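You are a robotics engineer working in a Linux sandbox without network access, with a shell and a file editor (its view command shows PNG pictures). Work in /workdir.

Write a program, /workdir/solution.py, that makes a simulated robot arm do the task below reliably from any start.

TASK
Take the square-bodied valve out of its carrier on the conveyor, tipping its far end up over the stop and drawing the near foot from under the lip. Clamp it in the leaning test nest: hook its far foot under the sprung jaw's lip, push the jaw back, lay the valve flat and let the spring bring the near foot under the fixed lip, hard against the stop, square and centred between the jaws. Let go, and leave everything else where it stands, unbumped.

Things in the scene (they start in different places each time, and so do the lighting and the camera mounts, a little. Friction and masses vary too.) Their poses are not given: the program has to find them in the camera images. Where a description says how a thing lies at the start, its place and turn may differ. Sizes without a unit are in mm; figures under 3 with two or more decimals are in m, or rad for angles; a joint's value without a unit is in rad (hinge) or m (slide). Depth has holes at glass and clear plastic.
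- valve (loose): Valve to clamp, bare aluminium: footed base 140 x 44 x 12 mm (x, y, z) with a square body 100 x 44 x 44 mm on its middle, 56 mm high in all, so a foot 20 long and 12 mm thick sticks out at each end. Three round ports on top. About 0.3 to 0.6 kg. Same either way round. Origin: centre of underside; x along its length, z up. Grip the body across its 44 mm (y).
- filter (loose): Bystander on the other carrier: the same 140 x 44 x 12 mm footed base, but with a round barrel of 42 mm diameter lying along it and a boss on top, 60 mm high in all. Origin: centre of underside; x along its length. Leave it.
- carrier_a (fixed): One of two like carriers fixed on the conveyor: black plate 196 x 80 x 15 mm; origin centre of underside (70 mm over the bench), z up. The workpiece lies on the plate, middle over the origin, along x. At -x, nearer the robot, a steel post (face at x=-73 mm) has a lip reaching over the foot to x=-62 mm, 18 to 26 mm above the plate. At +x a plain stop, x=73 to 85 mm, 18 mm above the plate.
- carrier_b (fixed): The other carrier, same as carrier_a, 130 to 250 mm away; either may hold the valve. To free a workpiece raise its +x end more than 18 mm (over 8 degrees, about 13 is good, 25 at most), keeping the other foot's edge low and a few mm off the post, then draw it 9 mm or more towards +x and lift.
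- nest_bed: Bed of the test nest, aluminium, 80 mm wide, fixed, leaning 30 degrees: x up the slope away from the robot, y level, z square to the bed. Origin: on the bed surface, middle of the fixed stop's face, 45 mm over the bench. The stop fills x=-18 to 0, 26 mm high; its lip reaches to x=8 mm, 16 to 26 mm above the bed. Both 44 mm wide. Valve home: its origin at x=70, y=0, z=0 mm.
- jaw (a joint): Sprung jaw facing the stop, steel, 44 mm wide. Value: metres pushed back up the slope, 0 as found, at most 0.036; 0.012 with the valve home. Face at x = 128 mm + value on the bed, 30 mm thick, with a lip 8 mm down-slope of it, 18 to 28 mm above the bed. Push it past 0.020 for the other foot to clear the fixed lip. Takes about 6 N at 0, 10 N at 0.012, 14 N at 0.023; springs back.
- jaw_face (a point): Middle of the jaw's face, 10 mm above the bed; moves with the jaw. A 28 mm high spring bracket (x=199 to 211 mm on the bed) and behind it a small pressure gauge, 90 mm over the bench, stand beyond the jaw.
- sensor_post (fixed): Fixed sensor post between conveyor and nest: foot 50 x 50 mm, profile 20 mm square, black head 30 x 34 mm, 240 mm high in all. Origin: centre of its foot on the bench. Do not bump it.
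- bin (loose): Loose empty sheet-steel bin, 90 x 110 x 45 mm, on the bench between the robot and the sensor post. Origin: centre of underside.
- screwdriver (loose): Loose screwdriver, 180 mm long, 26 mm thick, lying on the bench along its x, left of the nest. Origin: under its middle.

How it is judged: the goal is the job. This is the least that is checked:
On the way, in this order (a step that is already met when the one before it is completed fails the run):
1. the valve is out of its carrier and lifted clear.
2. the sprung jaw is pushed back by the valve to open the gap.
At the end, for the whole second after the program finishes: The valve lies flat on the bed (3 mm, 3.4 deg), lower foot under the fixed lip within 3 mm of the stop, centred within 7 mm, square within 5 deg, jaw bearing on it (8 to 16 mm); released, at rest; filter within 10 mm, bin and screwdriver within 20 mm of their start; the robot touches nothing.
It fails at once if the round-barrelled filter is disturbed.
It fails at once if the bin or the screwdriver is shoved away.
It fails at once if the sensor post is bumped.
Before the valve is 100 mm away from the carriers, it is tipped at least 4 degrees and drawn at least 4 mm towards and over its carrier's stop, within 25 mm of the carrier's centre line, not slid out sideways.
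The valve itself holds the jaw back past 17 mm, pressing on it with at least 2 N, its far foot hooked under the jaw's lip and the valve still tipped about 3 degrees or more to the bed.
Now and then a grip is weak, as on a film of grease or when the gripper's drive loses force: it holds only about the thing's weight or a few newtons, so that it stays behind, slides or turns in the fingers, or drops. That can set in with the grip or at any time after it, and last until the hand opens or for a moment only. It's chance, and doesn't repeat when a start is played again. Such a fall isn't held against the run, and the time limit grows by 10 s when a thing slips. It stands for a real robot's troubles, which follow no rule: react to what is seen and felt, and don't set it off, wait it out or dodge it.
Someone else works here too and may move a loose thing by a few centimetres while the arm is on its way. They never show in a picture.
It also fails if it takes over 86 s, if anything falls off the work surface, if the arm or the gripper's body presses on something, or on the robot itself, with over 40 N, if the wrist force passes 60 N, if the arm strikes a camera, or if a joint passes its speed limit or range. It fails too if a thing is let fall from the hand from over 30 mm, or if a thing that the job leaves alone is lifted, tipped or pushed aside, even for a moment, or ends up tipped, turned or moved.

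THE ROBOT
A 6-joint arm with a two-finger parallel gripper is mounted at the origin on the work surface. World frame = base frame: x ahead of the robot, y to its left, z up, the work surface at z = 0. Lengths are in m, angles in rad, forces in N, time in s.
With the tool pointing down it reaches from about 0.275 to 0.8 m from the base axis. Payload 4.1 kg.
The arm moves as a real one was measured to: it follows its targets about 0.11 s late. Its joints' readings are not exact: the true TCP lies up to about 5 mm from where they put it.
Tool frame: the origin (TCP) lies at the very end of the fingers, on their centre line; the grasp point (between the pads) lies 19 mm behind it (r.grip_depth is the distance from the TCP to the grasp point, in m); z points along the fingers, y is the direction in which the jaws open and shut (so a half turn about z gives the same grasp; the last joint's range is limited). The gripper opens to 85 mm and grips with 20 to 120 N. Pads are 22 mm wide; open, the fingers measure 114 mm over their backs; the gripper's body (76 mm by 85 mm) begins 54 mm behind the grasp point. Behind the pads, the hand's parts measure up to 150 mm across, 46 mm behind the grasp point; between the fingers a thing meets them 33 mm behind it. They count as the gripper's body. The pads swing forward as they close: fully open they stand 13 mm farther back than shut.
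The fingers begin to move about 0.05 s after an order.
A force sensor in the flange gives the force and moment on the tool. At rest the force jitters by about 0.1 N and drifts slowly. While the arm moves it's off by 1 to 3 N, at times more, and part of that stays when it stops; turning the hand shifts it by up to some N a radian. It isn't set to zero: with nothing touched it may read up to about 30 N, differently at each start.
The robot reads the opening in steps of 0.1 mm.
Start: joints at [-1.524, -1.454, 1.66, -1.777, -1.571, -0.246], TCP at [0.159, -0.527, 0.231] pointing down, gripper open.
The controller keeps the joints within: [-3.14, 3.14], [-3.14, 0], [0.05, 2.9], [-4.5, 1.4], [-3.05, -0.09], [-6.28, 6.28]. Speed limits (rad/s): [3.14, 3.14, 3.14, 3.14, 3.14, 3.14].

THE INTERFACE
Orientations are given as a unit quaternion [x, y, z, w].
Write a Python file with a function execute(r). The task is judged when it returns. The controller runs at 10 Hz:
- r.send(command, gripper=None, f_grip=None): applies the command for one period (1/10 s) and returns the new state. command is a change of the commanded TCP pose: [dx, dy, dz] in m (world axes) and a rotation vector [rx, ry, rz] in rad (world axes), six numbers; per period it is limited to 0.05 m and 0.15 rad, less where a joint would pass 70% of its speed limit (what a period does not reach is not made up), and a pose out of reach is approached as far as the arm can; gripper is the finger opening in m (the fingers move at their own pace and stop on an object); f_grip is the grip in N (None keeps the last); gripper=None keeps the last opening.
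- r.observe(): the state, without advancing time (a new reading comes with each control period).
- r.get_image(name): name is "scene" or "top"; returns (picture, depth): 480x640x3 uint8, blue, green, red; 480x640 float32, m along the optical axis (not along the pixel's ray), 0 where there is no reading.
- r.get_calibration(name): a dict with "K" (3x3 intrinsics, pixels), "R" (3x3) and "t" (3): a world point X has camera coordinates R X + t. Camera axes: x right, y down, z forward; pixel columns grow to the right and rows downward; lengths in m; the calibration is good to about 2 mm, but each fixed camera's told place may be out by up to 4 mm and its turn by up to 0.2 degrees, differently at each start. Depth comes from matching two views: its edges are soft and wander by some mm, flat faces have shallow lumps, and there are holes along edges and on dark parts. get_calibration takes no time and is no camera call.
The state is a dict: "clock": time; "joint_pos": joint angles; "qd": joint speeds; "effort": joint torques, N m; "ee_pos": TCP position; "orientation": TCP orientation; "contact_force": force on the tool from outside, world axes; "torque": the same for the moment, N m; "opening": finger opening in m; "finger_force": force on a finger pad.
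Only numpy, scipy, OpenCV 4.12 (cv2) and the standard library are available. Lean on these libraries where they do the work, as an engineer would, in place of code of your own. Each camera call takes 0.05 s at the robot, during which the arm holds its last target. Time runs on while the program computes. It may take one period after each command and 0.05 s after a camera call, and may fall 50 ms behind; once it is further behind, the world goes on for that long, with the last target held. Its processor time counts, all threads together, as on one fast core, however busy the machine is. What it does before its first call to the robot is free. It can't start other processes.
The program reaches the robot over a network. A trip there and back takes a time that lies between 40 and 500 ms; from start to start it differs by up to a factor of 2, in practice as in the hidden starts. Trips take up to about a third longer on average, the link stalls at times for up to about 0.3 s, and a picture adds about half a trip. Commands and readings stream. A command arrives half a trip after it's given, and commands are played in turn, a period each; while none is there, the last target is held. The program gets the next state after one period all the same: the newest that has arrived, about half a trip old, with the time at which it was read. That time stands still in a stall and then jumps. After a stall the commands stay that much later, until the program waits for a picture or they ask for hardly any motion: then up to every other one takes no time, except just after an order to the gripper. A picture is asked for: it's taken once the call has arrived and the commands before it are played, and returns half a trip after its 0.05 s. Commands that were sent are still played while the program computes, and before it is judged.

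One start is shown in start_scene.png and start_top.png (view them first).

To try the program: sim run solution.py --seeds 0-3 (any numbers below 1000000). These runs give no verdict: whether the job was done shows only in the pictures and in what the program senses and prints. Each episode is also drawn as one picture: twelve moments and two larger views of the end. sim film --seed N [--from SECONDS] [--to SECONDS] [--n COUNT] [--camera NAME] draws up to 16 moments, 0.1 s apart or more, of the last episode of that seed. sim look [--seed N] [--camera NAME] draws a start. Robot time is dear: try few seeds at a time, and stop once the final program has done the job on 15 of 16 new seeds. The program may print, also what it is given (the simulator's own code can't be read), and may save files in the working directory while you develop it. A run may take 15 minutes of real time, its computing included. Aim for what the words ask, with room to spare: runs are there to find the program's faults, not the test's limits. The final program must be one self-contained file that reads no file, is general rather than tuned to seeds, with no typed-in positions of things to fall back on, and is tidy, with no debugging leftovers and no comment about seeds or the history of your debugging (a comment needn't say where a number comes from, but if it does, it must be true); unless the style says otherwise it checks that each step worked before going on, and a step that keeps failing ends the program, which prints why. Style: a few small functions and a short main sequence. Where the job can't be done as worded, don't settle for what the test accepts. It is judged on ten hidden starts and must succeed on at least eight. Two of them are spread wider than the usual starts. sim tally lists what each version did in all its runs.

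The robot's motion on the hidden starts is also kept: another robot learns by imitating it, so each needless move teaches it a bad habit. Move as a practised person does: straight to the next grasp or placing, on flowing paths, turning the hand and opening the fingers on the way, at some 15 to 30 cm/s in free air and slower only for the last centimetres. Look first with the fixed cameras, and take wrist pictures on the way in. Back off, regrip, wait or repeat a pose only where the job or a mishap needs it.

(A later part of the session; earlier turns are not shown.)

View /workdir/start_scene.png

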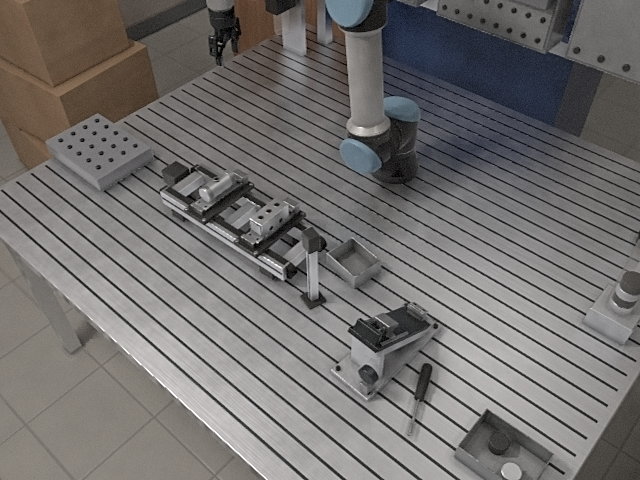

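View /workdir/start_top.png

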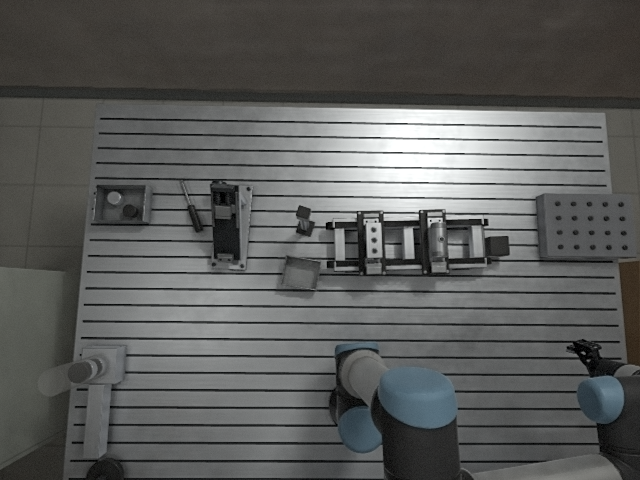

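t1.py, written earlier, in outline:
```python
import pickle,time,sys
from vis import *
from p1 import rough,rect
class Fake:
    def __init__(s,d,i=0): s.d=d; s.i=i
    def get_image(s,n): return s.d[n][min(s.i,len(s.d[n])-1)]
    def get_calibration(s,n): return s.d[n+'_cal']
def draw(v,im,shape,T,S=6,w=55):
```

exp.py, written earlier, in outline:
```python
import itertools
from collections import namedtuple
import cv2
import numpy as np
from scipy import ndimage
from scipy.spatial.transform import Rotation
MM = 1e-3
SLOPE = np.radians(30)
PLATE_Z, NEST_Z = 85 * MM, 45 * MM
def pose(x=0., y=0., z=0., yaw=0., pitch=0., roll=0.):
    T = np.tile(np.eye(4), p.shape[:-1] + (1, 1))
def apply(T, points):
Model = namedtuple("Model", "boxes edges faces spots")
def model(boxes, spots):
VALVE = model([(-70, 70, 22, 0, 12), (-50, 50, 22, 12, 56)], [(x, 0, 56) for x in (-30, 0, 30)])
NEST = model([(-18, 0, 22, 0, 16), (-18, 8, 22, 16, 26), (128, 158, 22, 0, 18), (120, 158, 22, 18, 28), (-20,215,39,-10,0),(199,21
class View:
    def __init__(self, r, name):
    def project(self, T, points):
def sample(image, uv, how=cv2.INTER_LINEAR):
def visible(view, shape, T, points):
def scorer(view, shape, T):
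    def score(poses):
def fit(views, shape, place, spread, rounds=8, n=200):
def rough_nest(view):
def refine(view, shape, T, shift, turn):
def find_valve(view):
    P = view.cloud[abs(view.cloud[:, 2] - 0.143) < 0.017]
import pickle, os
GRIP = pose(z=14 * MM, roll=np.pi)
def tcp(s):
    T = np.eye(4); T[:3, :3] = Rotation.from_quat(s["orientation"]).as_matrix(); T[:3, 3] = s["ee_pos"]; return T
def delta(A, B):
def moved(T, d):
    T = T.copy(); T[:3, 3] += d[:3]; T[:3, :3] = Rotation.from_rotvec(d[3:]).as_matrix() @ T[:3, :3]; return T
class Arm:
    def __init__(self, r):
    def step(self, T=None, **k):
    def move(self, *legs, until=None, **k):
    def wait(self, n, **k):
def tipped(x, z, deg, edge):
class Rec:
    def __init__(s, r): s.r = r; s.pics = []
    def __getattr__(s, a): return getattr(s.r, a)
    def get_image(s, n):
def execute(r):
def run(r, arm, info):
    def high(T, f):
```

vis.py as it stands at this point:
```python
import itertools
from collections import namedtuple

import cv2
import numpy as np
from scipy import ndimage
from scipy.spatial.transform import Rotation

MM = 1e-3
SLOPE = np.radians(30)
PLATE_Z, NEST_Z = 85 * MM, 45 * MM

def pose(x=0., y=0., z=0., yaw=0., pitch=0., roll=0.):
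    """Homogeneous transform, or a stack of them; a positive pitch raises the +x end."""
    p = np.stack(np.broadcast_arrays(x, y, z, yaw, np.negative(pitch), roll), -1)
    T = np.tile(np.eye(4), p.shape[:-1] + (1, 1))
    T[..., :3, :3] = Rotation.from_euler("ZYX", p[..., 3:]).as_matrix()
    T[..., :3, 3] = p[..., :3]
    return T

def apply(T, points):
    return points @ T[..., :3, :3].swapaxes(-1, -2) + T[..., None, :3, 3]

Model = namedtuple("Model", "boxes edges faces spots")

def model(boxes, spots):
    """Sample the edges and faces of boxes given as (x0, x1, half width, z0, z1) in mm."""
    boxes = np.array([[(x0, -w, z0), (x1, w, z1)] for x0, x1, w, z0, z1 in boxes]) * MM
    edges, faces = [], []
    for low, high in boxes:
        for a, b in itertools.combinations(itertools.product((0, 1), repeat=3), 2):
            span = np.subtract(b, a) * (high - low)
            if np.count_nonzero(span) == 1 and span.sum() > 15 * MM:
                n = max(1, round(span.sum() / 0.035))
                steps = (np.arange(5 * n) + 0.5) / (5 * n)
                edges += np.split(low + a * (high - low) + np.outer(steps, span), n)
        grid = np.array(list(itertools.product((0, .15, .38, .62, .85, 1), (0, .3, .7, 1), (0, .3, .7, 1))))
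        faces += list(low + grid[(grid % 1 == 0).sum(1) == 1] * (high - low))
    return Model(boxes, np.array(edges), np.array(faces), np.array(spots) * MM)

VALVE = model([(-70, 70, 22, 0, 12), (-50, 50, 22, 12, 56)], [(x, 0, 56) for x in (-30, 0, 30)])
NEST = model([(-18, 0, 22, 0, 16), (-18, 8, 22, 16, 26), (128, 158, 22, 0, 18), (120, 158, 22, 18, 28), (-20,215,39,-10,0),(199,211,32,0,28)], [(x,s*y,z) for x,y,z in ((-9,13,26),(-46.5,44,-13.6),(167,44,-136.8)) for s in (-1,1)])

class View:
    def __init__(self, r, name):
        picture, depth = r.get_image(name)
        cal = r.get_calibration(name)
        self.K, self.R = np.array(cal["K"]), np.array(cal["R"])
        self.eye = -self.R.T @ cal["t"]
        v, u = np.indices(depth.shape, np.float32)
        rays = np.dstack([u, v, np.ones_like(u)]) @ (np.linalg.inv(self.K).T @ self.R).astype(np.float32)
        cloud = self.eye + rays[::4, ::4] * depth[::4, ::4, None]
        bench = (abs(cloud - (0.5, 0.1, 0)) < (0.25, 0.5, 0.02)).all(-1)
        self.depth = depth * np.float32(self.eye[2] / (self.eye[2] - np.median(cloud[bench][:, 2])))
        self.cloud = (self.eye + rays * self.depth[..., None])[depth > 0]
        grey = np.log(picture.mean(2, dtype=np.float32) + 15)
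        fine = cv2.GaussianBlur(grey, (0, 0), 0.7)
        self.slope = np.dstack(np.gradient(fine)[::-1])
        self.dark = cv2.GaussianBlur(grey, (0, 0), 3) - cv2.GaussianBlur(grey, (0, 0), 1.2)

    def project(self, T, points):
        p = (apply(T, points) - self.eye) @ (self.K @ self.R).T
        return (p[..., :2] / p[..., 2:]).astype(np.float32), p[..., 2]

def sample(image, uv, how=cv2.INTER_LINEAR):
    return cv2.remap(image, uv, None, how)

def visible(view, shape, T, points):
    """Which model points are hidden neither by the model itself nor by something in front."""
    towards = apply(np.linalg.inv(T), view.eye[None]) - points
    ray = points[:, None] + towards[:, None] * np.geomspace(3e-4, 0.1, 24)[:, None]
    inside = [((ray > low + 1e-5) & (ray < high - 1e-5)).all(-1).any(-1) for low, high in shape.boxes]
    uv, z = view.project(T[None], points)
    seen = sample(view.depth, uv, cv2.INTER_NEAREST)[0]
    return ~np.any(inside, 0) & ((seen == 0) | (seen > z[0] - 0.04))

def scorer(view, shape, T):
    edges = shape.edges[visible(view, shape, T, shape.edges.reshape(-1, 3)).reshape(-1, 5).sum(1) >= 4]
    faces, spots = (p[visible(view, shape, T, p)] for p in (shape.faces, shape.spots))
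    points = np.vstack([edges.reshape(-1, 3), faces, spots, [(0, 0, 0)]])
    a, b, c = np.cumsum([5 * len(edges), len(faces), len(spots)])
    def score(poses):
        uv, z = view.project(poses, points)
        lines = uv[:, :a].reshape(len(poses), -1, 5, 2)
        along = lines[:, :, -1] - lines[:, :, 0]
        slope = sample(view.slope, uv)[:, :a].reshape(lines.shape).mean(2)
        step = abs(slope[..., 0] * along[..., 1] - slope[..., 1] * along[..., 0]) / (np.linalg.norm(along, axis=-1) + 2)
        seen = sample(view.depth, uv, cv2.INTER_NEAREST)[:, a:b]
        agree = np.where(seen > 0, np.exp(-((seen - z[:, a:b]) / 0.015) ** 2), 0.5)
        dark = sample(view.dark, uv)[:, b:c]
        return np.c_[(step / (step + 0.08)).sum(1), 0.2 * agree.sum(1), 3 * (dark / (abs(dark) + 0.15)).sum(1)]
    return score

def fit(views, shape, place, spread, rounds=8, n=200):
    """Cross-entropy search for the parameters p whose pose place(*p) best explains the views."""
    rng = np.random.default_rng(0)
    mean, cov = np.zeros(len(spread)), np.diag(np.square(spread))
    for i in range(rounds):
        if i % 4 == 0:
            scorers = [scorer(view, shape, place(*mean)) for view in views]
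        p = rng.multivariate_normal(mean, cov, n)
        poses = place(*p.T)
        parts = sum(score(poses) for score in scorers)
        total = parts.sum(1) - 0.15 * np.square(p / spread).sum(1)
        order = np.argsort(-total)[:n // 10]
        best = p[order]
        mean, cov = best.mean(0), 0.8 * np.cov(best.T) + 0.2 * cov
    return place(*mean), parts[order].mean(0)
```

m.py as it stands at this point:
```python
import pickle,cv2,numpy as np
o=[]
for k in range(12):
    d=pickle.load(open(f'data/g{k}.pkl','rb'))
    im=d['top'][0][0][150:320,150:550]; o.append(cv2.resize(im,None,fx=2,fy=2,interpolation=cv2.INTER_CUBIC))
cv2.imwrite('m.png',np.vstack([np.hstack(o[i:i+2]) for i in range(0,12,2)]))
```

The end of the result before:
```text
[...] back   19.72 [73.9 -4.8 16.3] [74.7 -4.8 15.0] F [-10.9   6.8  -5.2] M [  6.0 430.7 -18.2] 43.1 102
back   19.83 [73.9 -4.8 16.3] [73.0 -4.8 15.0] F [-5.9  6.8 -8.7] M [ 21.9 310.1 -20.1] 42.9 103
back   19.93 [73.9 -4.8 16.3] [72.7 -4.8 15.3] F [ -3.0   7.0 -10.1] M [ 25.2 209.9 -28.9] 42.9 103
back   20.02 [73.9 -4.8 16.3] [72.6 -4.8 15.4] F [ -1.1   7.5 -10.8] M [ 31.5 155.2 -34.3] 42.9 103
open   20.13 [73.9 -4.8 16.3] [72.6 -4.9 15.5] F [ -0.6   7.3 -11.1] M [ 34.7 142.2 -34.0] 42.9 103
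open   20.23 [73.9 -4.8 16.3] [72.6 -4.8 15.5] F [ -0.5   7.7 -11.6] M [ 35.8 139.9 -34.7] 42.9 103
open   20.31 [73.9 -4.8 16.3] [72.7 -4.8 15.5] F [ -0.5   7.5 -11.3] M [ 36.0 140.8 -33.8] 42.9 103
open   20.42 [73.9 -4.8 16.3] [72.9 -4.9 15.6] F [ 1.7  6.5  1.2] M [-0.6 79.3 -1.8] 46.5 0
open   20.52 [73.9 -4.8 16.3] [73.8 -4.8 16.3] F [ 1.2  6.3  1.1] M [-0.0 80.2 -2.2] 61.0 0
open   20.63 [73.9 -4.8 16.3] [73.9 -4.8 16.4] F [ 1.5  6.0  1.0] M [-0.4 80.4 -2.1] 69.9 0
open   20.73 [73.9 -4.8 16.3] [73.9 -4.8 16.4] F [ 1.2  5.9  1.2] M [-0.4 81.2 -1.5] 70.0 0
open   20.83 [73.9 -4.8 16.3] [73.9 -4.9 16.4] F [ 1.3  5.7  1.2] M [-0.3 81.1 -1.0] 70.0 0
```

```bash
cd /workdir; cat > show.py <<'E'
import pickle,sys
from t1 import *
class F2:
    def __init__(s,p): s.p=p
    def get_image(s,n): return s.p[1]
    def get_calibration(s,n): return s.p[2]
log,pics,info=pickle.load(open(f'data/e{sys.argv[1]}.pkl','rb'))
o=[]
for i,p in enumerate(pics[1:]):
    v=View(F2(p),p[0]); v.eye=v.eye+(-.6 if p[0]=='scene' else .4)*info['off']
    T=[info['valve'],info['seen'],info['seen'],info['nest']@pose(.07),info['nest']@pose(.07)][i]
    o.append(draw(v,p[1][0],VALVE,T,6,45))
o.append(o[0]*0)
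cv2.imwrite('m.png',np.vstack([np.hstack(o[:3]),np.hstack(o[3:6])]))
E
python3 show.py 13
```

View /workdir/m.png

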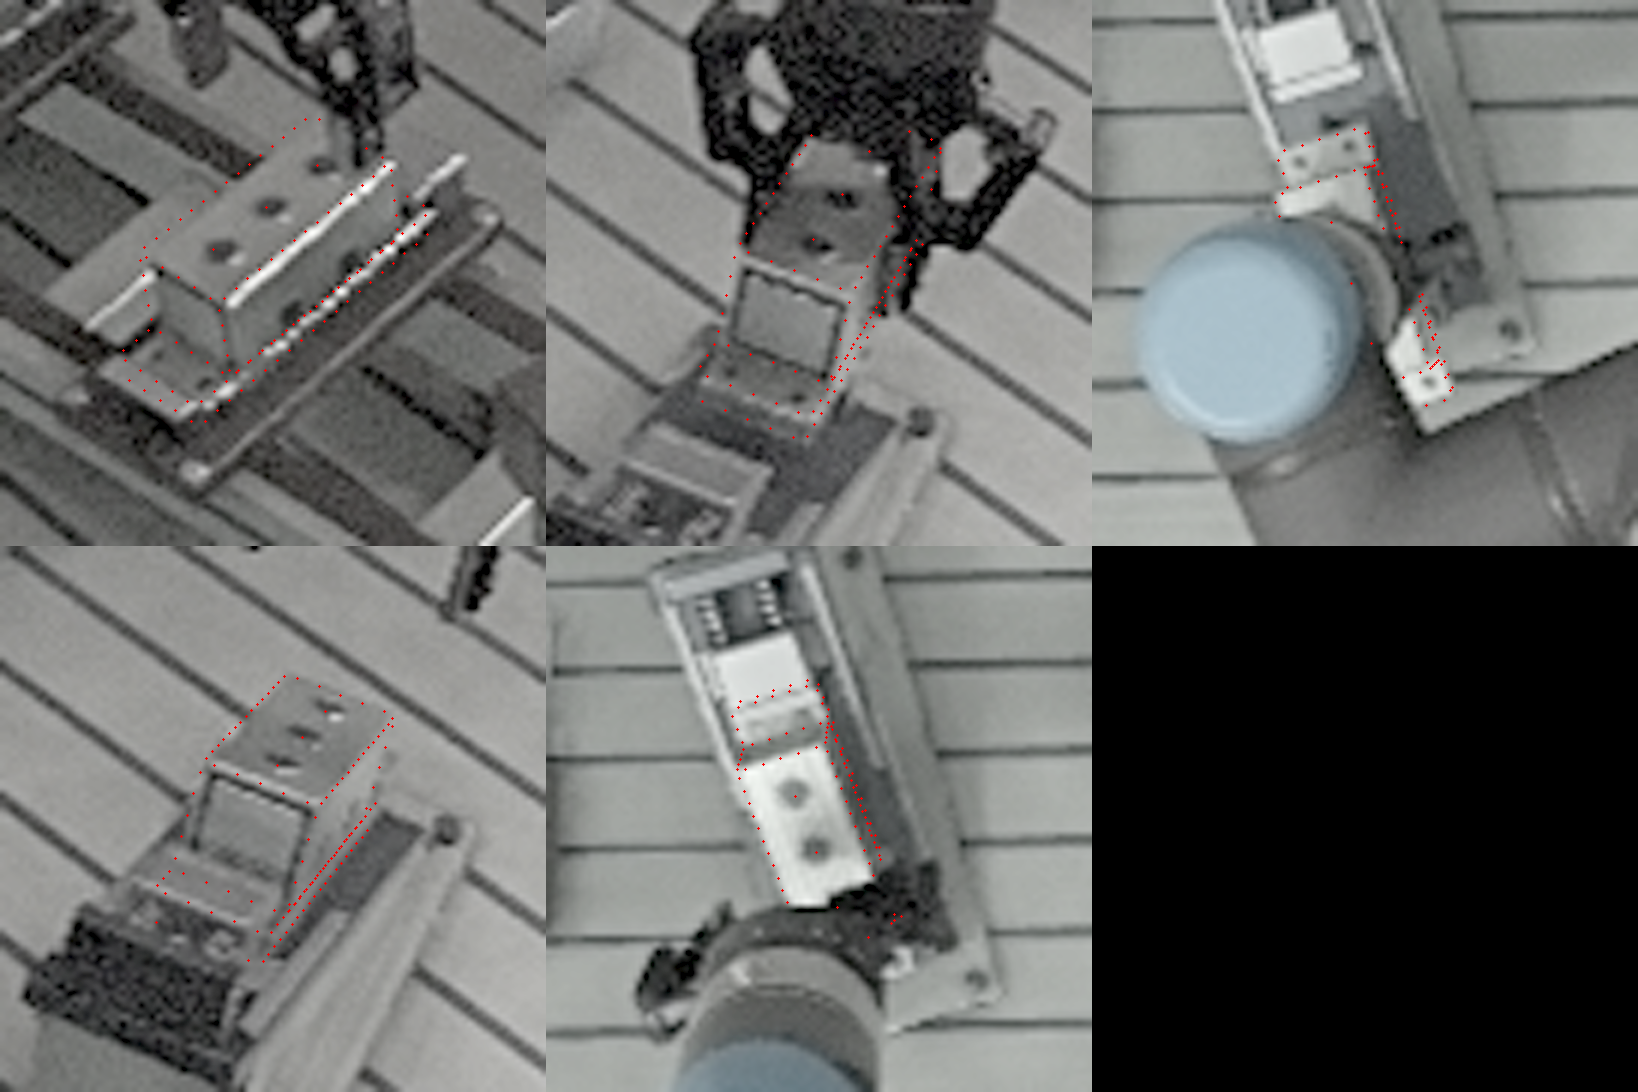

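```bash
cd /workdir; cat > d.py <<'E'
import pickle
from exp import *
np.set_printoptions(precision=1,suppress=True,floatmode='fixed',sign=' ')
log,pics,info=pickle.load(open('data/e13.pkl','rb')); N=np.linalg.inv(info['nest']); G=np.linalg.inv(np.linalg.inv(info['seen'])@info['hover']@GRIP)
E=np.array([[.07,0,0],[-.07,0,0]])
for tag,T,s in log:
    if 13.6<s['clock']<20.4: print(tag,round(s['clock'],2),apply(N@T@G,E)[:,[0,2]].ravel()*1e3,apply(N@tcp(s)@G,E)[:,[0,2]].ravel()*1e3,(s['contact_force']-log[0][2]['contact_force'])@info['nest'][:3,:3])
E
python3 d.py | awk 'NR%2==1'
```

```text
touch 13.62 [112.0   2.2 -21.9  43.1] [111.4   3.3 -22.4  44.5] [-0.0  6.9 -3.7]
touch 13.82 [112.0   1.4 -21.9  42.3] [111.4   2.5 -22.4  43.7] [ 0.2  6.9 -4.2]
touch 14.03 [112.0   0.6 -21.9  41.5] [111.4   1.7 -22.4  42.9] [-1.6  6.4 -0.0]
touch 14.22 [112.0   0.6 -21.9  41.5] [111.3   1.3 -22.5  42.5] [-6.7  5.6 11.4]
touch 14.43 [112.0   0.6 -21.9  41.5] [111.2   1.0 -22.6  42.1] [-12.1   4.1  22.5]
push 14.62 [112.0   0.7 -21.9  41.6] [111.2   1.0 -22.6  42.1] [-12.6   4.2  23.0]
push 14.82 [112.6   2.3 -21.3  43.2] [111.2   1.0 -22.6  42.1] [-12.7   3.8  23.0]
push 15.01 [116.7   3.6 -17.4  43.8] [111.3   1.1 -22.5  42.2] [-10.3   4.1  18.3]
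push 15.22 [122.9   3.6 -11.5  42.7] [112.1   2.0 -21.8  43.0] [-0.7  6.9 -4.3]
push 15.4 [129.2   3.6  -5.6  41.3] [115.6   3.1 -18.5  43.5] [-0.0  6.6 -4.3]
push 15.6 [ 135.5    3.6    0.2   39.7] [121.5   3.2 -12.8  42.6] [-1.0  6.3 -4.1]
push 15.82 [ 141.8    3.6    6.1   38.0] [127.5   2.9  -7.2  41.1] [-7.6  6.7 -1.1]
push 16.03 [ 148.1    3.6   12.0   36.4] [133.7   2.8  -1.4  39.5] [-10.2   5.6   1.4]
push 16.23 [ 152.3    3.6   16.0   35.3] [ 139.7    2.7    4.2   37.8] [-11.5   5.7   2.1]
push 16.38 [ 153.0    3.6   16.6   35.1] [ 144.0    2.6    8.2   36.6] [-12.6   4.8   2.9]
push 16.63 [ 153.0    3.6   16.6   35.1] [ 149.5    2.4   13.4   35.0] [-14.4   5.3   2.9]
lay 16.81 [ 153.0    3.6   16.6   34.9] [ 150.4    2.5   14.2   34.8] [-14.8   5.3   3.7]
lay 17.03 [ 153.3    3.6   16.3   32.2] [ 150.4    2.4   14.2   34.7] [-14.7   4.8   3.6]
lay 17.23 [ 153.9    3.5   15.8   26.7] [ 150.5    2.5   14.2   34.4] [-14.6   5.3   3.4]
lay 17.43 [ 154.3    3.5   15.4   21.2] [ 150.9    2.3   14.0   31.5] [-14.7   5.4   2.9]
lay 17.63 [ 154.6    3.5   15.2   15.6] [ 151.3    2.1   13.4   26.2] [-14.8   5.6   2.6]
lay 17.8 [ 154.9    3.5   15.0   10.1] [ 151.6    2.0   13.0   21.5] [-14.3   6.0   2.1]
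lay 18.02 [ 155.0    3.6   15.0    5.2] [ 152.0    1.9   12.6   15.2] [-13.9   5.9   0.2]
lay 18.23 [ 155.0    3.6   15.0    3.6] [ 152.2    1.8   12.4    9.3] [-13.9   5.5  -0.2]
lay 18.42 [ 155.0    3.6   15.0    3.6] [ 152.1    1.7   12.2    4.9] [-14.3   5.8  -0.9]
lay 18.63 [ 155.0    3.6   15.0    3.6] [ 152.1    1.7   12.1    2.8] [-13.8   6.2  -1.7]
back 18.82 [ 154.2    3.6   14.2    3.6] [ 152.2    1.8   12.2    2.7] [-14.0   5.7  -1.6]
back 19.02 [ 151.0    3.6   11.0    3.6] [ 152.1    1.7   12.1    2.7] [-13.9   5.8  -1.5]
back 19.23 [ 147.0    3.6    7.0    3.6] [ 151.2    1.8   11.2    2.7] [-13.2   5.4  -2.7]
back 19.42 [ 143.4    3.6    3.4    3.6] [ 148.6    1.8    8.6    2.7] [-12.2   6.0  -3.9]
back 19.63 [ 142.0    3.6    2.0    3.6] [ 144.3    1.8    4.3    2.7] [-11.2   6.4  -5.2]
back 19.83 [ 142.0    3.6    2.0    3.6] [ 141.0    1.9    1.0    2.7] [-5.9  6.8 -8.7]
back 20.02 [ 142.0    3.6    2.0    3.6] [ 140.7    2.5    0.7    3.0] [ -1.1   7.5 -10.8]
open 20.23 [ 142.0    3.6    2.0    3.6] [ 140.7    2.5    0.7    3.0] [ -0.5   7.7 -11.6]
```

```bash
cd /workdir; cat > solution.py <<'E'
"""Take the valve out of its carrier and clamp it in the leaning test nest."""
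import itertools
from collections import namedtuple

import cv2
import numpy as np
from numpy.linalg import inv, norm
from scipy import ndimage
from scipy.spatial.transform import Rotation

MM = 1e-3
PLATE_Z, NEST_Z, SLOPE = 85 * MM, 45 * MM, np.radians(30)
NEAR, FAR = -70, 70                      # the valve's two bottom edges, mm along its x
CARRY_Z = 0.2                            # clears everything but the sensor post
FAST, BRISK, SLOW = 0.28, 0.13, 0.045    # m/s
OPEN, GRIP_FORCE, FORCE_LIMIT = 75 * MM, 100, 32
ATTEMPTS = 4


class Mishap(Exception):
    """A step did not work."""


# ---------------------------------------------------------------- geometry

def pose(x=0., y=0., z=0., yaw=0., pitch=0., roll=0.):
    """Homogeneous transform, or a stack of them; a positive pitch raises the +x end."""
    p = np.stack(np.broadcast_arrays(x, y, z, yaw, np.negative(pitch), roll), -1)
    T = np.tile(np.eye(4), p.shape[:-1] + (1, 1))
    T[..., :3, :3] = Rotation.from_euler("ZYX", p[..., 3:]).as_matrix()
    T[..., :3, 3] = p[..., :3]
    return T


def apply(T, points):
    return points @ T[..., :3, :3].swapaxes(-1, -2) + T[..., None, :3, 3]


def delta(A, B):
    """Shift and rotation vector, in world axes, that lead from pose A to pose B."""
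    return np.r_[B[:3, 3] - A[:3, 3], Rotation.from_matrix(B[:3, :3] @ A[:3, :3].T).as_rotvec()]


def moved(T, change):
    T = pose(*change[:3]) @ T
    T[:3, :3] = Rotation.from_rotvec(change[3:]).as_matrix() @ T[:3, :3]
    return T


def tipped(edge, x, z, degrees):
    """The valve pitched, with one bottom edge at (x, z) mm."""
    return pose(x * MM, 0, z * MM, 0, np.radians(degrees)) @ pose(-edge * MM)


def lie(valve, frame, edge):
    """A bottom edge's x, y, z (mm) and the valve's yaw and pitch (degrees) in a frame."""
    T = inv(frame) @ valve @ pose(edge * MM)
    return np.r_[T[:3, 3] / MM, np.degrees([np.arctan2(T[1, 0], T[0, 0]), np.arcsin(T[2, 0])])]


GRIP = pose(z=14 * MM, roll=np.pi)       # the TCP in the valve's frame


# ---------------------------------------------------------------- vision

Model = namedtuple("Model", "boxes edges faces spots")


def model(boxes, spots):
    """Edge and face samples of boxes (x0, x1, half width, z0, z1), and dark spots (x, +-y, z); mm."""
    boxes = np.array([[(x0, -w, z0), (x1, w, z1)] for x0, x1, w, z0, z1 in boxes]) * MM
    across = (0, 0.3, 0.7, 1)
    grid = np.array(list(itertools.product((0, 0.15, 0.38, 0.62, 0.85, 1), across, across)))
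    edges, faces = [], []
    for low, high in boxes:
        faces += list(low + grid[(grid % 1 == 0).sum(1) == 1] * (high - low))
        for a, b in itertools.combinations(itertools.product((0, 1), repeat=3), 2):
            span = np.subtract(b, a) * (high - low)
            if np.count_nonzero(span) == 1 and span.sum() > 15 * MM:
                pieces = max(1, round(span.sum() / 0.035))
                steps = (np.arange(5 * pieces) + 0.5) / (5 * pieces)
                edges += np.split(low + a * (high - low) + np.outer(steps, span), pieces)
    spots = sorted({(x, side * y, z) for x, y, z in spots for side in (-1, 1)})
    return Model(boxes, np.array(edges), np.array(faces), np.array(spots) * MM)


VALVE = model([(-70, 70, 22, 0, 12), (-50, 50, 22, 12, 56)],
              [(-30, 0, 56), (0, 0, 56), (30, 0, 56)])
NEST = model([(-18, 0, 22, 0, 16), (-18, 8, 22, 16, 26),          # stop and its lip
              (128, 158, 22, 0, 18), (120, 158, 22, 18, 28),      # jaw and its lip
              (-20, 215, 39, -10, 0), (199, 211, 32, 0, 28)],     # bed and spring bracket
             [(-9, 13, 26), (-46.5, 44, -13.6), (167, 44, -136.8)])  # bolt heads


class View:
    """One camera shot, its depth scaled so that the bench comes out at z = 0."""

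    def __init__(self, r, name, shift=0):
        picture, depth = r.get_image(name)
        calibration = r.get_calibration(name)
        K, R = np.array(calibration["K"]), np.array(calibration["R"])
        self.name, self.shift, self.lens = name, shift, K @ R
        self.eye = shift - R.T @ calibration["t"]
        v, u = np.indices(depth.shape, np.float32)
        self.rays = np.dstack([u, v, np.ones_like(u)]) @ np.float32(inv(self.lens).T)
        points = self.eye + self.rays[::4, ::4] * depth[::4, ::4, None]
        bench = points[(abs(points - (0.5, 0.1, 0)) < (0.25, 0.5, 0.02)).all(-1), 2]
        self.depth = depth * np.float32(self.eye[2] / (self.eye[2] - np.median(bench)))
        grey = np.log(picture.mean(2, dtype=np.float32) + 15)
        self.gradient = np.dstack(np.gradient(cv2.GaussianBlur(grey, (0, 0), 0.7))[::-1])
        self.dark = cv2.GaussianBlur(grey, (0, 0), 3) - cv2.GaussianBlur(grey, (0, 0), 1.2)

    def cloud(self):
        return self.eye + self.rays * self.depth[..., None]

    def project(self, poses, points):
        p = (apply(poses, points) - self.eye) @ self.lens.T
        return np.float32(p[..., :2] / p[..., 2:]), p[..., 2]

    def sees(self, shape, T, points):
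        """Which model points are hidden neither by the model nor by something in front."""
        towards = apply(inv(T), self.eye[None]) - points
        ray = points[:, None] + towards[:, None] * np.geomspace(3e-4, 0.1, 24)[:, None]
        inside = [((ray > low + 1e-5) & (ray < high - 1e-5)).all(-1).any(-1) for low, high in shape.boxes]
        uv, z = self.project(T[None], points)
        depth = cv2.remap(self.depth, uv, None, cv2.INTER_NEAREST)
        return ~np.any(inside, 0) & ((depth == 0) | (depth > z - 0.04))[0]


def scorer(view, shape, T):
    """A function rating poses near T by edges, depth and dark spots; about 0 for a wrong pose."""
    edges = shape.edges[view.sees(shape, T, shape.edges.reshape(-1, 3)).reshape(-1, 5).sum(1) >= 4]
    faces, spots = (p[view.sees(shape, T, p)] for p in (shape.faces, shape.spots))
    points = np.vstack([edges.reshape(-1, 3), faces, spots, np.zeros(3)])
    a, b = 5 * len(edges), 5 * len(edges) + len(faces)

    def score(poses):
        uv, z = view.project(poses, points)
        lines = uv[:, :a].reshape(len(poses), len(edges), 5, 2)
        along = lines[:, :, -1] - lines[:, :, 0]
        g = cv2.remap(view.gradient, uv, None, cv2.INTER_LINEAR)[:, :a].reshape(lines.shape).mean(2)
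        step = abs(g[..., 0] * along[..., 1] - g[..., 1] * along[..., 0]) / (norm(along, axis=-1) + 2)
        depth = cv2.remap(view.depth, uv, None, cv2.INTER_NEAREST)[:, a:b]
        agree = np.where(depth > 0, np.exp(-((depth - z[:, a:b]) / 0.015) ** 2), 0.5)
        dark = cv2.remap(view.dark, uv, None, cv2.INTER_LINEAR)[:, b:-1]
        return ((step / (step + 0.08) - 0.3).sum(1) + 0.2 * (agree - 0.5).sum(1)
                + 3 * (dark / (abs(dark) + 0.15)).sum(1))
    return score


def fit(views, shape, T, spread, rounds=8, samples=200):
    """Cross-entropy search round T, with a spread in mm and degrees for each argument of pose()."""
    spread = np.r_[np.multiply(spread[:3], MM), np.radians(spread[3:])]
    rng = np.random.default_rng(0)
    mean, cov = np.zeros(6), np.eye(6)
    for i in range(rounds):
        if i % 4 == 0:
            scorers = [scorer(view, shape, T @ pose(*mean * spread)) for view in views]
        p = rng.multivariate_normal(mean, cov, samples) * (spread > 0)
        poses = T @ pose(*(p * spread).T)
        scores = sum(score(poses) for score in scorers) - 0.15 * np.square(p).sum(1)
        best = np.argsort(-scores)[:samples // 10]
        mean, cov = p[best].mean(0), 0.8 * np.cov(p[best].T) + 0.2 * cov
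    return T @ pose(*mean * spread), scores[best].mean()


def blobs(view, mask):
    """Centre and heading of each patch of the mask that is about as large as the valve."""
    labels, _ = ndimage.label(mask)
    sizes, cloud = np.bincount(labels.ravel()), view.cloud()
    for label in np.flatnonzero((sizes > 150) & (sizes < 4000)):
        points = cloud[labels == label]
        axis = np.linalg.svd(points[:, :2] - points[:, :2].mean(0), full_matrices=False)[2][0]
        yield points.mean(0), np.arctan(axis[1] / axis[0])


def on_bench(view, low, high):
    """Mask of the pixels within the arm's part of the bench and between two heights."""
    cloud = view.cloud()
    return ((cloud > (0.2, -0.55, low)) & (cloud < (0.85, 0.65, high))).all(-1)


def find_ramp(view):
    """The nest's rough level frame, from its ramp in a height map."""
    cell, corner = 5 * MM, np.array([0.2, 0.0])
    points = view.cloud()[on_bench(view, 0, 0.3)]
    points = points[points[:, 1] > corner[1]]
    heights = np.zeros((131, 131), np.float32)
    np.maximum.at(heights, tuple(((points[:, :2] - corner) / cell).astype(int).T), points[:, 2])
    a, b = np.mgrid[-27:28, -27:28] * cell
    found = []
    for yaw in np.radians(np.arange(-45, 46, 3)):
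        x, y = a * np.cos(yaw) + b * np.sin(yaw) + 0.075, b * np.cos(yaw) - a * np.sin(yaw)
        ramp = np.where(abs(y) < 0.04, NEST_Z + x * np.tan(SLOPE), 0.01)
        ramp += 0.03 * ((abs(y) < 0.022) & ((x < 0) | (abs(x - 0.109) < 0.016)))
        mask = np.float32((x > -0.025) & (x < 0.17) & (abs(y) < 0.06))
        error = cv2.matchTemplate(heights, np.float32(ramp), cv2.TM_SQDIFF, mask=mask) / mask.sum()
        centre = corner + (np.array(np.unravel_index(error.argmin(), error.shape)) + 27.5) * cell
        found.append((error.min(), *centre, NEST_Z, yaw))
    return pose(*min(found)[1:]) @ pose(-0.075)


class Cell:
    """Where the fixed things are, seen by two cameras that are made to agree on the nest."""

    def __init__(self, r):
        self.r = r
        self.first = top, scene = View(r, "top"), View(r, "scene")
        lean = pose(pitch=SLOPE)
        level_nest = NEST._replace()
        A, score = fit([top], NEST, find_ramp(top) @ lean, (6, 6, 0, 2, 0, 0), frame=lean)
E
echo
```

```bash
cd /workdir; python3 - <<'E'
s=open('solution.py').read()
s=s[:s.index('class Cell:')]
s=s.replace('"boxes edges faces spots"','"boxes edges faces spots pivot"').replace("def model(boxes, spots):","def model(boxes, spots, pivot):").replace("np.array(spots) * MM)","np.array(spots) * MM, pivot)")
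s=s.replace("[(-30, 0, 56), (0, 0, 56), (30, 0, 56)])","[(-30, 0, 56), (0, 0, 56), (30, 0, 56)],             # ports\n              pose(z=28 * MM))")
s=s.replace("(167, 44, -136.8)])  # bolt heads","(167, 44, -136.8)],  # bolt heads\n             pose(x=0.1, pitch=-SLOPE))")
a=s.index("def fit("); b=s.index("def blobs")
s=s[:a]+'''def fit(views, shape, T, spread, rounds=8, samples=200):
    """Best pose near T and its score, by cross-entropy search.

    spread: mm and degrees for each argument of pose(), taken about the model's pivot.
    """
    spread = np.r_[np.multiply(spread[:3], MM), np.radians(spread[3:])]
    rng = np.random.default_rng(0)
    mean, cov = np.zeros(6), np.eye(6)

    def place(p):
        return T @ shape.pivot @ pose(*(p * spread).T) @ inv(shape.pivot)

    for i in range(rounds):
        if i % 4 == 0:
            scorers = [scorer(view, shape, place(mean)) for view in views]
        p = rng.multivariate_normal(mean, cov, samples) * (spread > 0)
        poses = place(p)
        scores = sum(score(poses) for score in scorers) - 0.15 * np.square(p).sum(1)
        best = np.argsort(-scores)[:samples // 10]
        mean, cov = p[best].mean(0), 0.8 * np.cov(p[best].T) + 0.2 * cov
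    return Fit(scores[best].mean(), place(mean))


def best_of(fits):
    return max(fits, key=lambda f: f.score, default=Fit(-np.inf, None))


'''+s[b:]
s=s.replace('pivot")\n','pivot")\nFit = namedtuple("Fit", "score pose")\n',1)
s=s.replace("self.name, self.shift, self.lens = name, shift, K @ R","self.lens = K @ R")
s+='''class Cell:
    """The nest, the post and the valve's carrier, seen by two cameras made to agree on the nest."""

    def __init__(self, r):
        self.r = r
        self.first = top, scene = View(r, "top"), View(r, "scene")
        from_top = fit([top], NEST, find_ramp(top) @ pose(pitch=SLOPE), (6, 6, 0, 2, 0, 0)).pose
        from_scene = fit([scene], NEST, from_top, (7, 7, 0, 0.7, 0, 0), samples=400).pose
        gap = delta(from_top @ NEST.pivot, from_scene @ NEST.pivot)[:3]
        self.shift = {"top": 0.4 * gap, "scene": -0.6 * gap}
        top.eye, scene.eye = top.eye + self.shift["top"], scene.eye + self.shift["scene"]
        nest = fit(self.first, NEST, pose(*self.shift["top"]) @ from_top, (1, 1, 0, 0.7, 0, 0), rounds=4)
        valve = best_of(fit(self.first, VALVE, pose(*centre[:2], PLATE_Z, heading), (5, 5, 0, 3, 0, 0))
                        for centre, heading in blobs(top, on_bench(top, 0.126, 0.16))
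                        if centre[1] < from_top[1, 3] - 0.15)
        head = np.vstack([view.cloud()[on_bench(view, 0.195, 0.25)] for view in self.first])
        head = head[(head[:, 0] > 0.3) & (head[:, 1] > -0.2) & (head[:, 1] < from_top[1, 3])]
        print('DBG survey', gap / MM, nest.score, valve.score, len(head), np.median(head, 0))
        if nest.score < 15 or valve.score < 12 or len(head) < 20:
            raise Mishap("cannot make out the nest, the valve and the sensor post")
        self.nest, self.carrier, self.post = nest.pose, valve.pose, np.median(head, 0)

    def look(self, *names):
        return [View(self.r, name, self.shift[name]) for name in names or ("top", "scene")]

    def find_valve(self, views, expected):
        """The valve's pose: near where it is expected, or wherever something new has turned up."""
        found = fit(views, VALVE, expected, (8, 6, 5, 4, 5, 2), rounds=12, samples=300)
        print('DBG find', found.score)
        if found.score < 14:
            guesses = [pose(*centre - (0, 0, 0.02), heading, roll=roll) @ inv(VALVE.pivot)
                       for view, first in zip(views, self.first)
                       for centre, heading in blobs(view, on_bench(view, 0.02, 0.19) & (view.depth < first.depth - 0.02))
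                       for roll in np.radians([0, 90, 180, 270])]
            found = best_of([found] + [fit(views, VALVE, T, (10, 8, 8, 8, 8, 8), rounds=12) for T in guesses])
            print('DBG search', len(guesses), found.score, found.pose.round(3))
        if found.score < 8:
            raise Mishap("the valve is nowhere to be seen")
        return found.pose if found.pose[0, 0] > 0 else found.pose @ pose(yaw=np.pi)


# ---------------------------------------------------------------- motion

class Arm:
    """Moves the hand by way of the pose that a valve in its grip would have."""

    def __init__(self, r):
        self.r, self.state, self.grip = r, r.observe(), GRIP
        self.target = self.tcp()

    def tcp(self):
        return moved(np.eye(4), np.r_[self.state["ee_pos"], Rotation.from_quat(self.state["orientation"]).as_rotvec()])

    def aim(self):
        return self.target @ inv(self.grip)

    def force(self):
        return np.array(self.state["contact_force"])

    def empty(self):
        return self.state["opening"] < 35 * MM

    def firm(self):
        return not self.empty() and self.state["finger_force"] > GRIP_FORCE / 2

    def send(self, target, opening=None):
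        self.state = self.r.send(delta(self.target, target), gripper=opening, f_grip=GRIP_FORCE)
        self.target = target

    def wait(self, done, opening=None, periods=20):
        """Hold still until done() is true; says whether it came true."""
        for _ in range(periods):
            self.send(self.target, opening)
            if done():
                return True
        return False

    def settle(self):
        """Wait until the readings have caught up with the commands."""
        self.wait(lambda: norm(delta(self.tcp(), self.target)[:3]) < 6 * MM and norm(self.state["qd"]) < 0.02)

    def move(self, *legs, opening=None, check=None):
        """Flow through (pose, speed) legs with rounded corners; check() may raise a Mishap."""
        start, rest = self.target, self.force()
        knots = np.array([np.zeros(6)] + [delta(start, T @ self.grip) for T, _ in legs])
        steps = np.diff(knots, axis=0)
        lengths = np.maximum(norm(steps[:, :3], axis=1), 0.22 * norm(steps[:, 3:], axis=1))
        times = np.r_[0, np.cumsum(lengths / [speed for _, speed in legs] + 1e-6)]
        ticks = np.arange(-0.15, times[-1] + 0.25, 0.025)
        path = np.column_stack([np.interp(ticks, times, k) for k in knots.T])
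        path = ndimage.uniform_filter1d(path, 13, axis=0, mode="nearest")
        for change in path[4::4]:
            self.send(moved(start, change), opening)
            if norm(self.force() - rest) > FORCE_LIMIT:
                self.send(self.tcp())
                raise Mishap("the hand ran into something")
            if check:
                check()


def past_post(cell, start, end):
    """Legs at carrying height from one pose to above another, on the robot's side of the post."""
    change, legs = delta(start, end), []
    for y in cell.post[1] + np.sign(change[1]) * np.array([-0.05, 0.05]):
        if min(start[1, 3], end[1, 3]) < y < max(start[1, 3], end[1, 3]):
            T = moved(start, change * (y - start[1, 3]) / change[1])
            T[0, 3], T[2, 3] = min(T[0, 3], cell.post[0] - 0.135), CARRY_Z
            legs.append((T, FAST))
    return legs


def raised(T):
    return pose(z=max(CARRY_Z - T[2, 3], 0)) @ T


# ---------------------------------------------------------------- the job

def pick(arm, cell, valve):
    """Grip the valve's body, making sure on the way in that it has not been moved."""
    arm.grip = GRIP
    above = valve @ pose(z=0.085)
    arm.move(*past_post(cell, arm.aim(), above), (above, FAST), opening=OPEN)
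    views = cell.look("scene")
    there = fit(views, VALVE, valve, (2, 2, 0, 1, 0, 0), rounds=4)
    near = fit(views, VALVE, valve, (8, 16, 0, 6, 0, 0), samples=300)
    print('DBG pick', there.score, near.score, lie(near.pose, valve, 0))
    if near.score > there.score + 3:
        valve = near.pose
    arm.move((valve @ pose(z=0.065), BRISK), (valve @ pose(z=0.015), 0.18), (valve, 0.08))
    if not arm.wait(lambda: arm.firm() or arm.empty(), opening=0) or abs(arm.state["opening"] - 44 * MM) > 4 * MM:
        raise Mishap("no firm grip on the valve")
    return valve


def way_out(cell, valve):
    """Legs that free the valve from what it lies in."""
    x, y, z, _, pitch = lie(valve, cell.carrier, NEAR)
    if x < -55 and abs(y) < 45 and abs(z) < 10 and x > -85:
        frame = cell.carrier @ pose((x - NEAR) * MM, y * MM, 0, np.radians(lie(valve, cell.carrier, NEAR)[3]))
        steps = [(-68.5, 2.5, 7, SLOW), (-63, 3, 12, SLOW), (-51, 3.5, 13, SLOW), (-48, 40, 13, BRISK)]
        return [(frame @ tipped(NEAR, x, z, tilt), speed) for x, z, tilt, speed in steps if tilt > min(pitch, 12)]
    x, y, z, _, _ = lie(valve, cell.nest, FAR)
    if x > 112 and abs(y) < 40 and abs(z) < 15:
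        back = pose(*cell.nest[:3, 0] * (112 - x) * MM) @ valve
        return [(pose(*cell.nest[:3, 2] * 2 * MM) @ back, SLOW), (pose(*cell.nest[:3, 2] * 0.03) @ back, BRISK)]
    return [(pose(z=0.03) @ valve, BRISK)]


def carry(arm, cell, valve):
    """Free the valve and bring it over the nest, its far end dipped towards the bed."""
    def check():
        low = arm.aim()[2, 3] < valve[2, 3] + 0.022
        if arm.empty() or (low and not arm.firm()):
            raise Mishap("the valve slipped from the fingers")

    hover = cell.nest @ tipped(FAR, 100, 30, -17)
    legs = way_out(cell, valve)
    free = legs[-1][0]
    if norm(delta(free, hover)[:3]) > 0.07:
        over = hover @ pose(z=0.04)
        legs += [(raised(free), FAST), *past_post(cell, free, over), (over, FAST)]
    arm.move(*legs, (hover, BRISK), check=check)


def gauge_grip(arm, cell):
    """See how the valve sits in the hand, which also takes up the arm's own error at the nest."""
    views, aim = cell.look(), arm.aim()
    steady = fit(views, VALVE, aim, (4, 4, 4, 0, 0, 0), samples=300)
    slid = fit(views, VALVE, steady.pose, (10, 2, 10, 0, 10, 0), rounds=12, samples=300)
    print('DBG gauge', steady.score, lie(steady.pose, aim, 0), slid.score, lie(slid.pose, aim, 0))
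    seen = slid if slid.score > steady.score + 1.5 else steady
    if arm.empty() or seen.score < 6:
        raise Mishap("the valve is not in the hand")
    arm.grip = inv(seen.pose) @ arm.target


def touch_bed(arm, cell):
    """Lower the far foot until it meets the bed; returns the nest's frame at the height felt."""
    arm.move((cell.nest @ tipped(FAR, 112, 4, -17), 0.07))
    arm.settle()
    rest, z = arm.force(), 4
    while z > -7 and arm.firm():
        height = lie(arm.tcp() @ inv(arm.grip), cell.nest, FAR)[2]
        if (arm.force() - rest) @ cell.nest[:3, 2] > 3:
            print('DBG bed', height)
            return cell.nest @ pose(z=(height + 0.2) * MM)
        z = np.clip(height - 1.4, z - 0.5, z)    # a short lead bounds the force, however late the readings
        arm.send(cell.nest @ tipped(FAR, 112, z, -17) @ arm.grip)
    raise Mishap("the far foot did not bear on the bed")


def clamp(arm, bed):
    """Hook the far foot, push the jaw back, lay the valve flat and give way to the spring."""
    def check():
        if not arm.firm():
            raise Mishap("the grip gave way in the nest")

    arm.move((bed @ tipped(FAR, 112, 2.5, -17), 0.02))
    rest = None
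    arm.move((bed @ tipped(FAR, 124, 2.5, -16), SLOW), (bed @ tipped(FAR, 156, 3.5, -13), SLOW), check=check)
    arm.settle()
    return


def execute(r):
    pass
'''
open('solution.py','w').write(s)
E
cat > t2.py <<'E'
import pickle,time
from solution import *
from t1 import Fake
np.set_printoptions(precision=3,suppress=True,linewidth=200)
for k in range(12):
    d=pickle.load(open(f'data/g{k}.pkl','rb')); t=time.process_time(); c=Cell(Fake(d)); print('   ',round(time.process_time()-t,2),lie(c.nest,np.eye(4),0),lie(c.carrier,np.eye(4),0))
E
OMP_NUM_THREADS=1 OPENBLAS_NUM_THREADS=1 python3 t2.py
```

```text
DBG survey [ 8.303 -4.949  0.   ] 43.62772656577114 29.76207992139259 395 [0.636 0.15  0.229]
    0.41 [482.93  341.007  45.     16.407  30.   ] [584.668 -72.148  85.      5.15    0.   ]
DBG survey [-12.751  -2.746   0.   ] 44.91677247751962 28.542717191928354 308 [0.511 0.099 0.229]
    0.4 [365.933 310.338  45.      6.889  30.   ] [ 494.131 -301.824   85.      -6.762    0.   ]
DBG survey [1.066 2.025 0.   ] 55.11008662821668 25.91333112230587 342 [0.539 0.07  0.225]
    0.4 [465.935 247.693  45.     14.677  30.   ] [ 479.869 -161.338   85.       0.694    0.   ]
DBG survey [-3.486  3.781  0.   ] 63.10763009140849 28.519004174429426 320 [0.62  0.107 0.231]
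    0.39 [474.178 358.951  45.     -0.241  30.   ] [ 541.478 -300.047   85.      -5.746    0.   ]
DBG survey [-0.524 -1.365  0.   ] 58.40505849580667 28.935049383435732 375 [0.604 0.124 0.229]
    0.39 [434.834 368.767  45.      8.642  30.   ] [ 563.212 -247.201   85.      -2.965    0.   ]
DBG survey [-0.334  1.783  0.   ] 40.8586902281569 29.87224913007414 304 [0.515 0.168 0.229]
    0.39 [443.86  393.144  45.      3.662  30.   ] [525.866 -63.181  85.     -6.963   0.   ]
DBG survey [-4.134  2.68   0.   ] 51.25766646297486 30.402553608438772 334 [0.59  0.098 0.228]
    0.41 [473.446 336.734  45.     13.747  30.   ] [ 561.785 -332.625   85.       3.079    0.   ]
DBG survey [3.827 0.505 0.   ] 47.797243210231066 30.515567801285716 366 [0.577 0.106 0.231]
    0.41 [453.06  313.241  45.     -8.701  30.   ] [ 559.866 -116.905   85.       3.283    0.   ]
DBG survey [-2.596  3.145  0.   ] 56.38577061294983 30.256416101318273 315 [0.527 0.149 0.228]
    0.39 [377.335 380.27   45.     -8.106  30.   ] [516.445 -48.2    85.     -3.036   0.   ]
DBG survey [ 6.805 -1.192  0.   ] 43.801783442106206 24.929449018519932 329 [0.541 0.142 0.227]
    0.41 [387.854 318.266  45.     11.061  30.   ] [ 514.985 -294.961   85.      -3.284    0.   ]
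DBG survey [ 1.55  -4.129  0.   ] 56.73235528121445 30.938491744767862 371 [0.583 0.15  0.228]
    0.41 [428.085 371.071  45.      0.979  30.   ] [540.825 -50.477  85.     -5.852   0.   ]
DBG survey [ 3.977  3.446 -0.   ] 38.2281069032734 27.73935480684449 350 [0.533 0.059 0.227]
    0.41 [467.446 250.837  45.      4.937  30.   ] [ 554.832 -188.771   85.      -5.415    0.   ]
```

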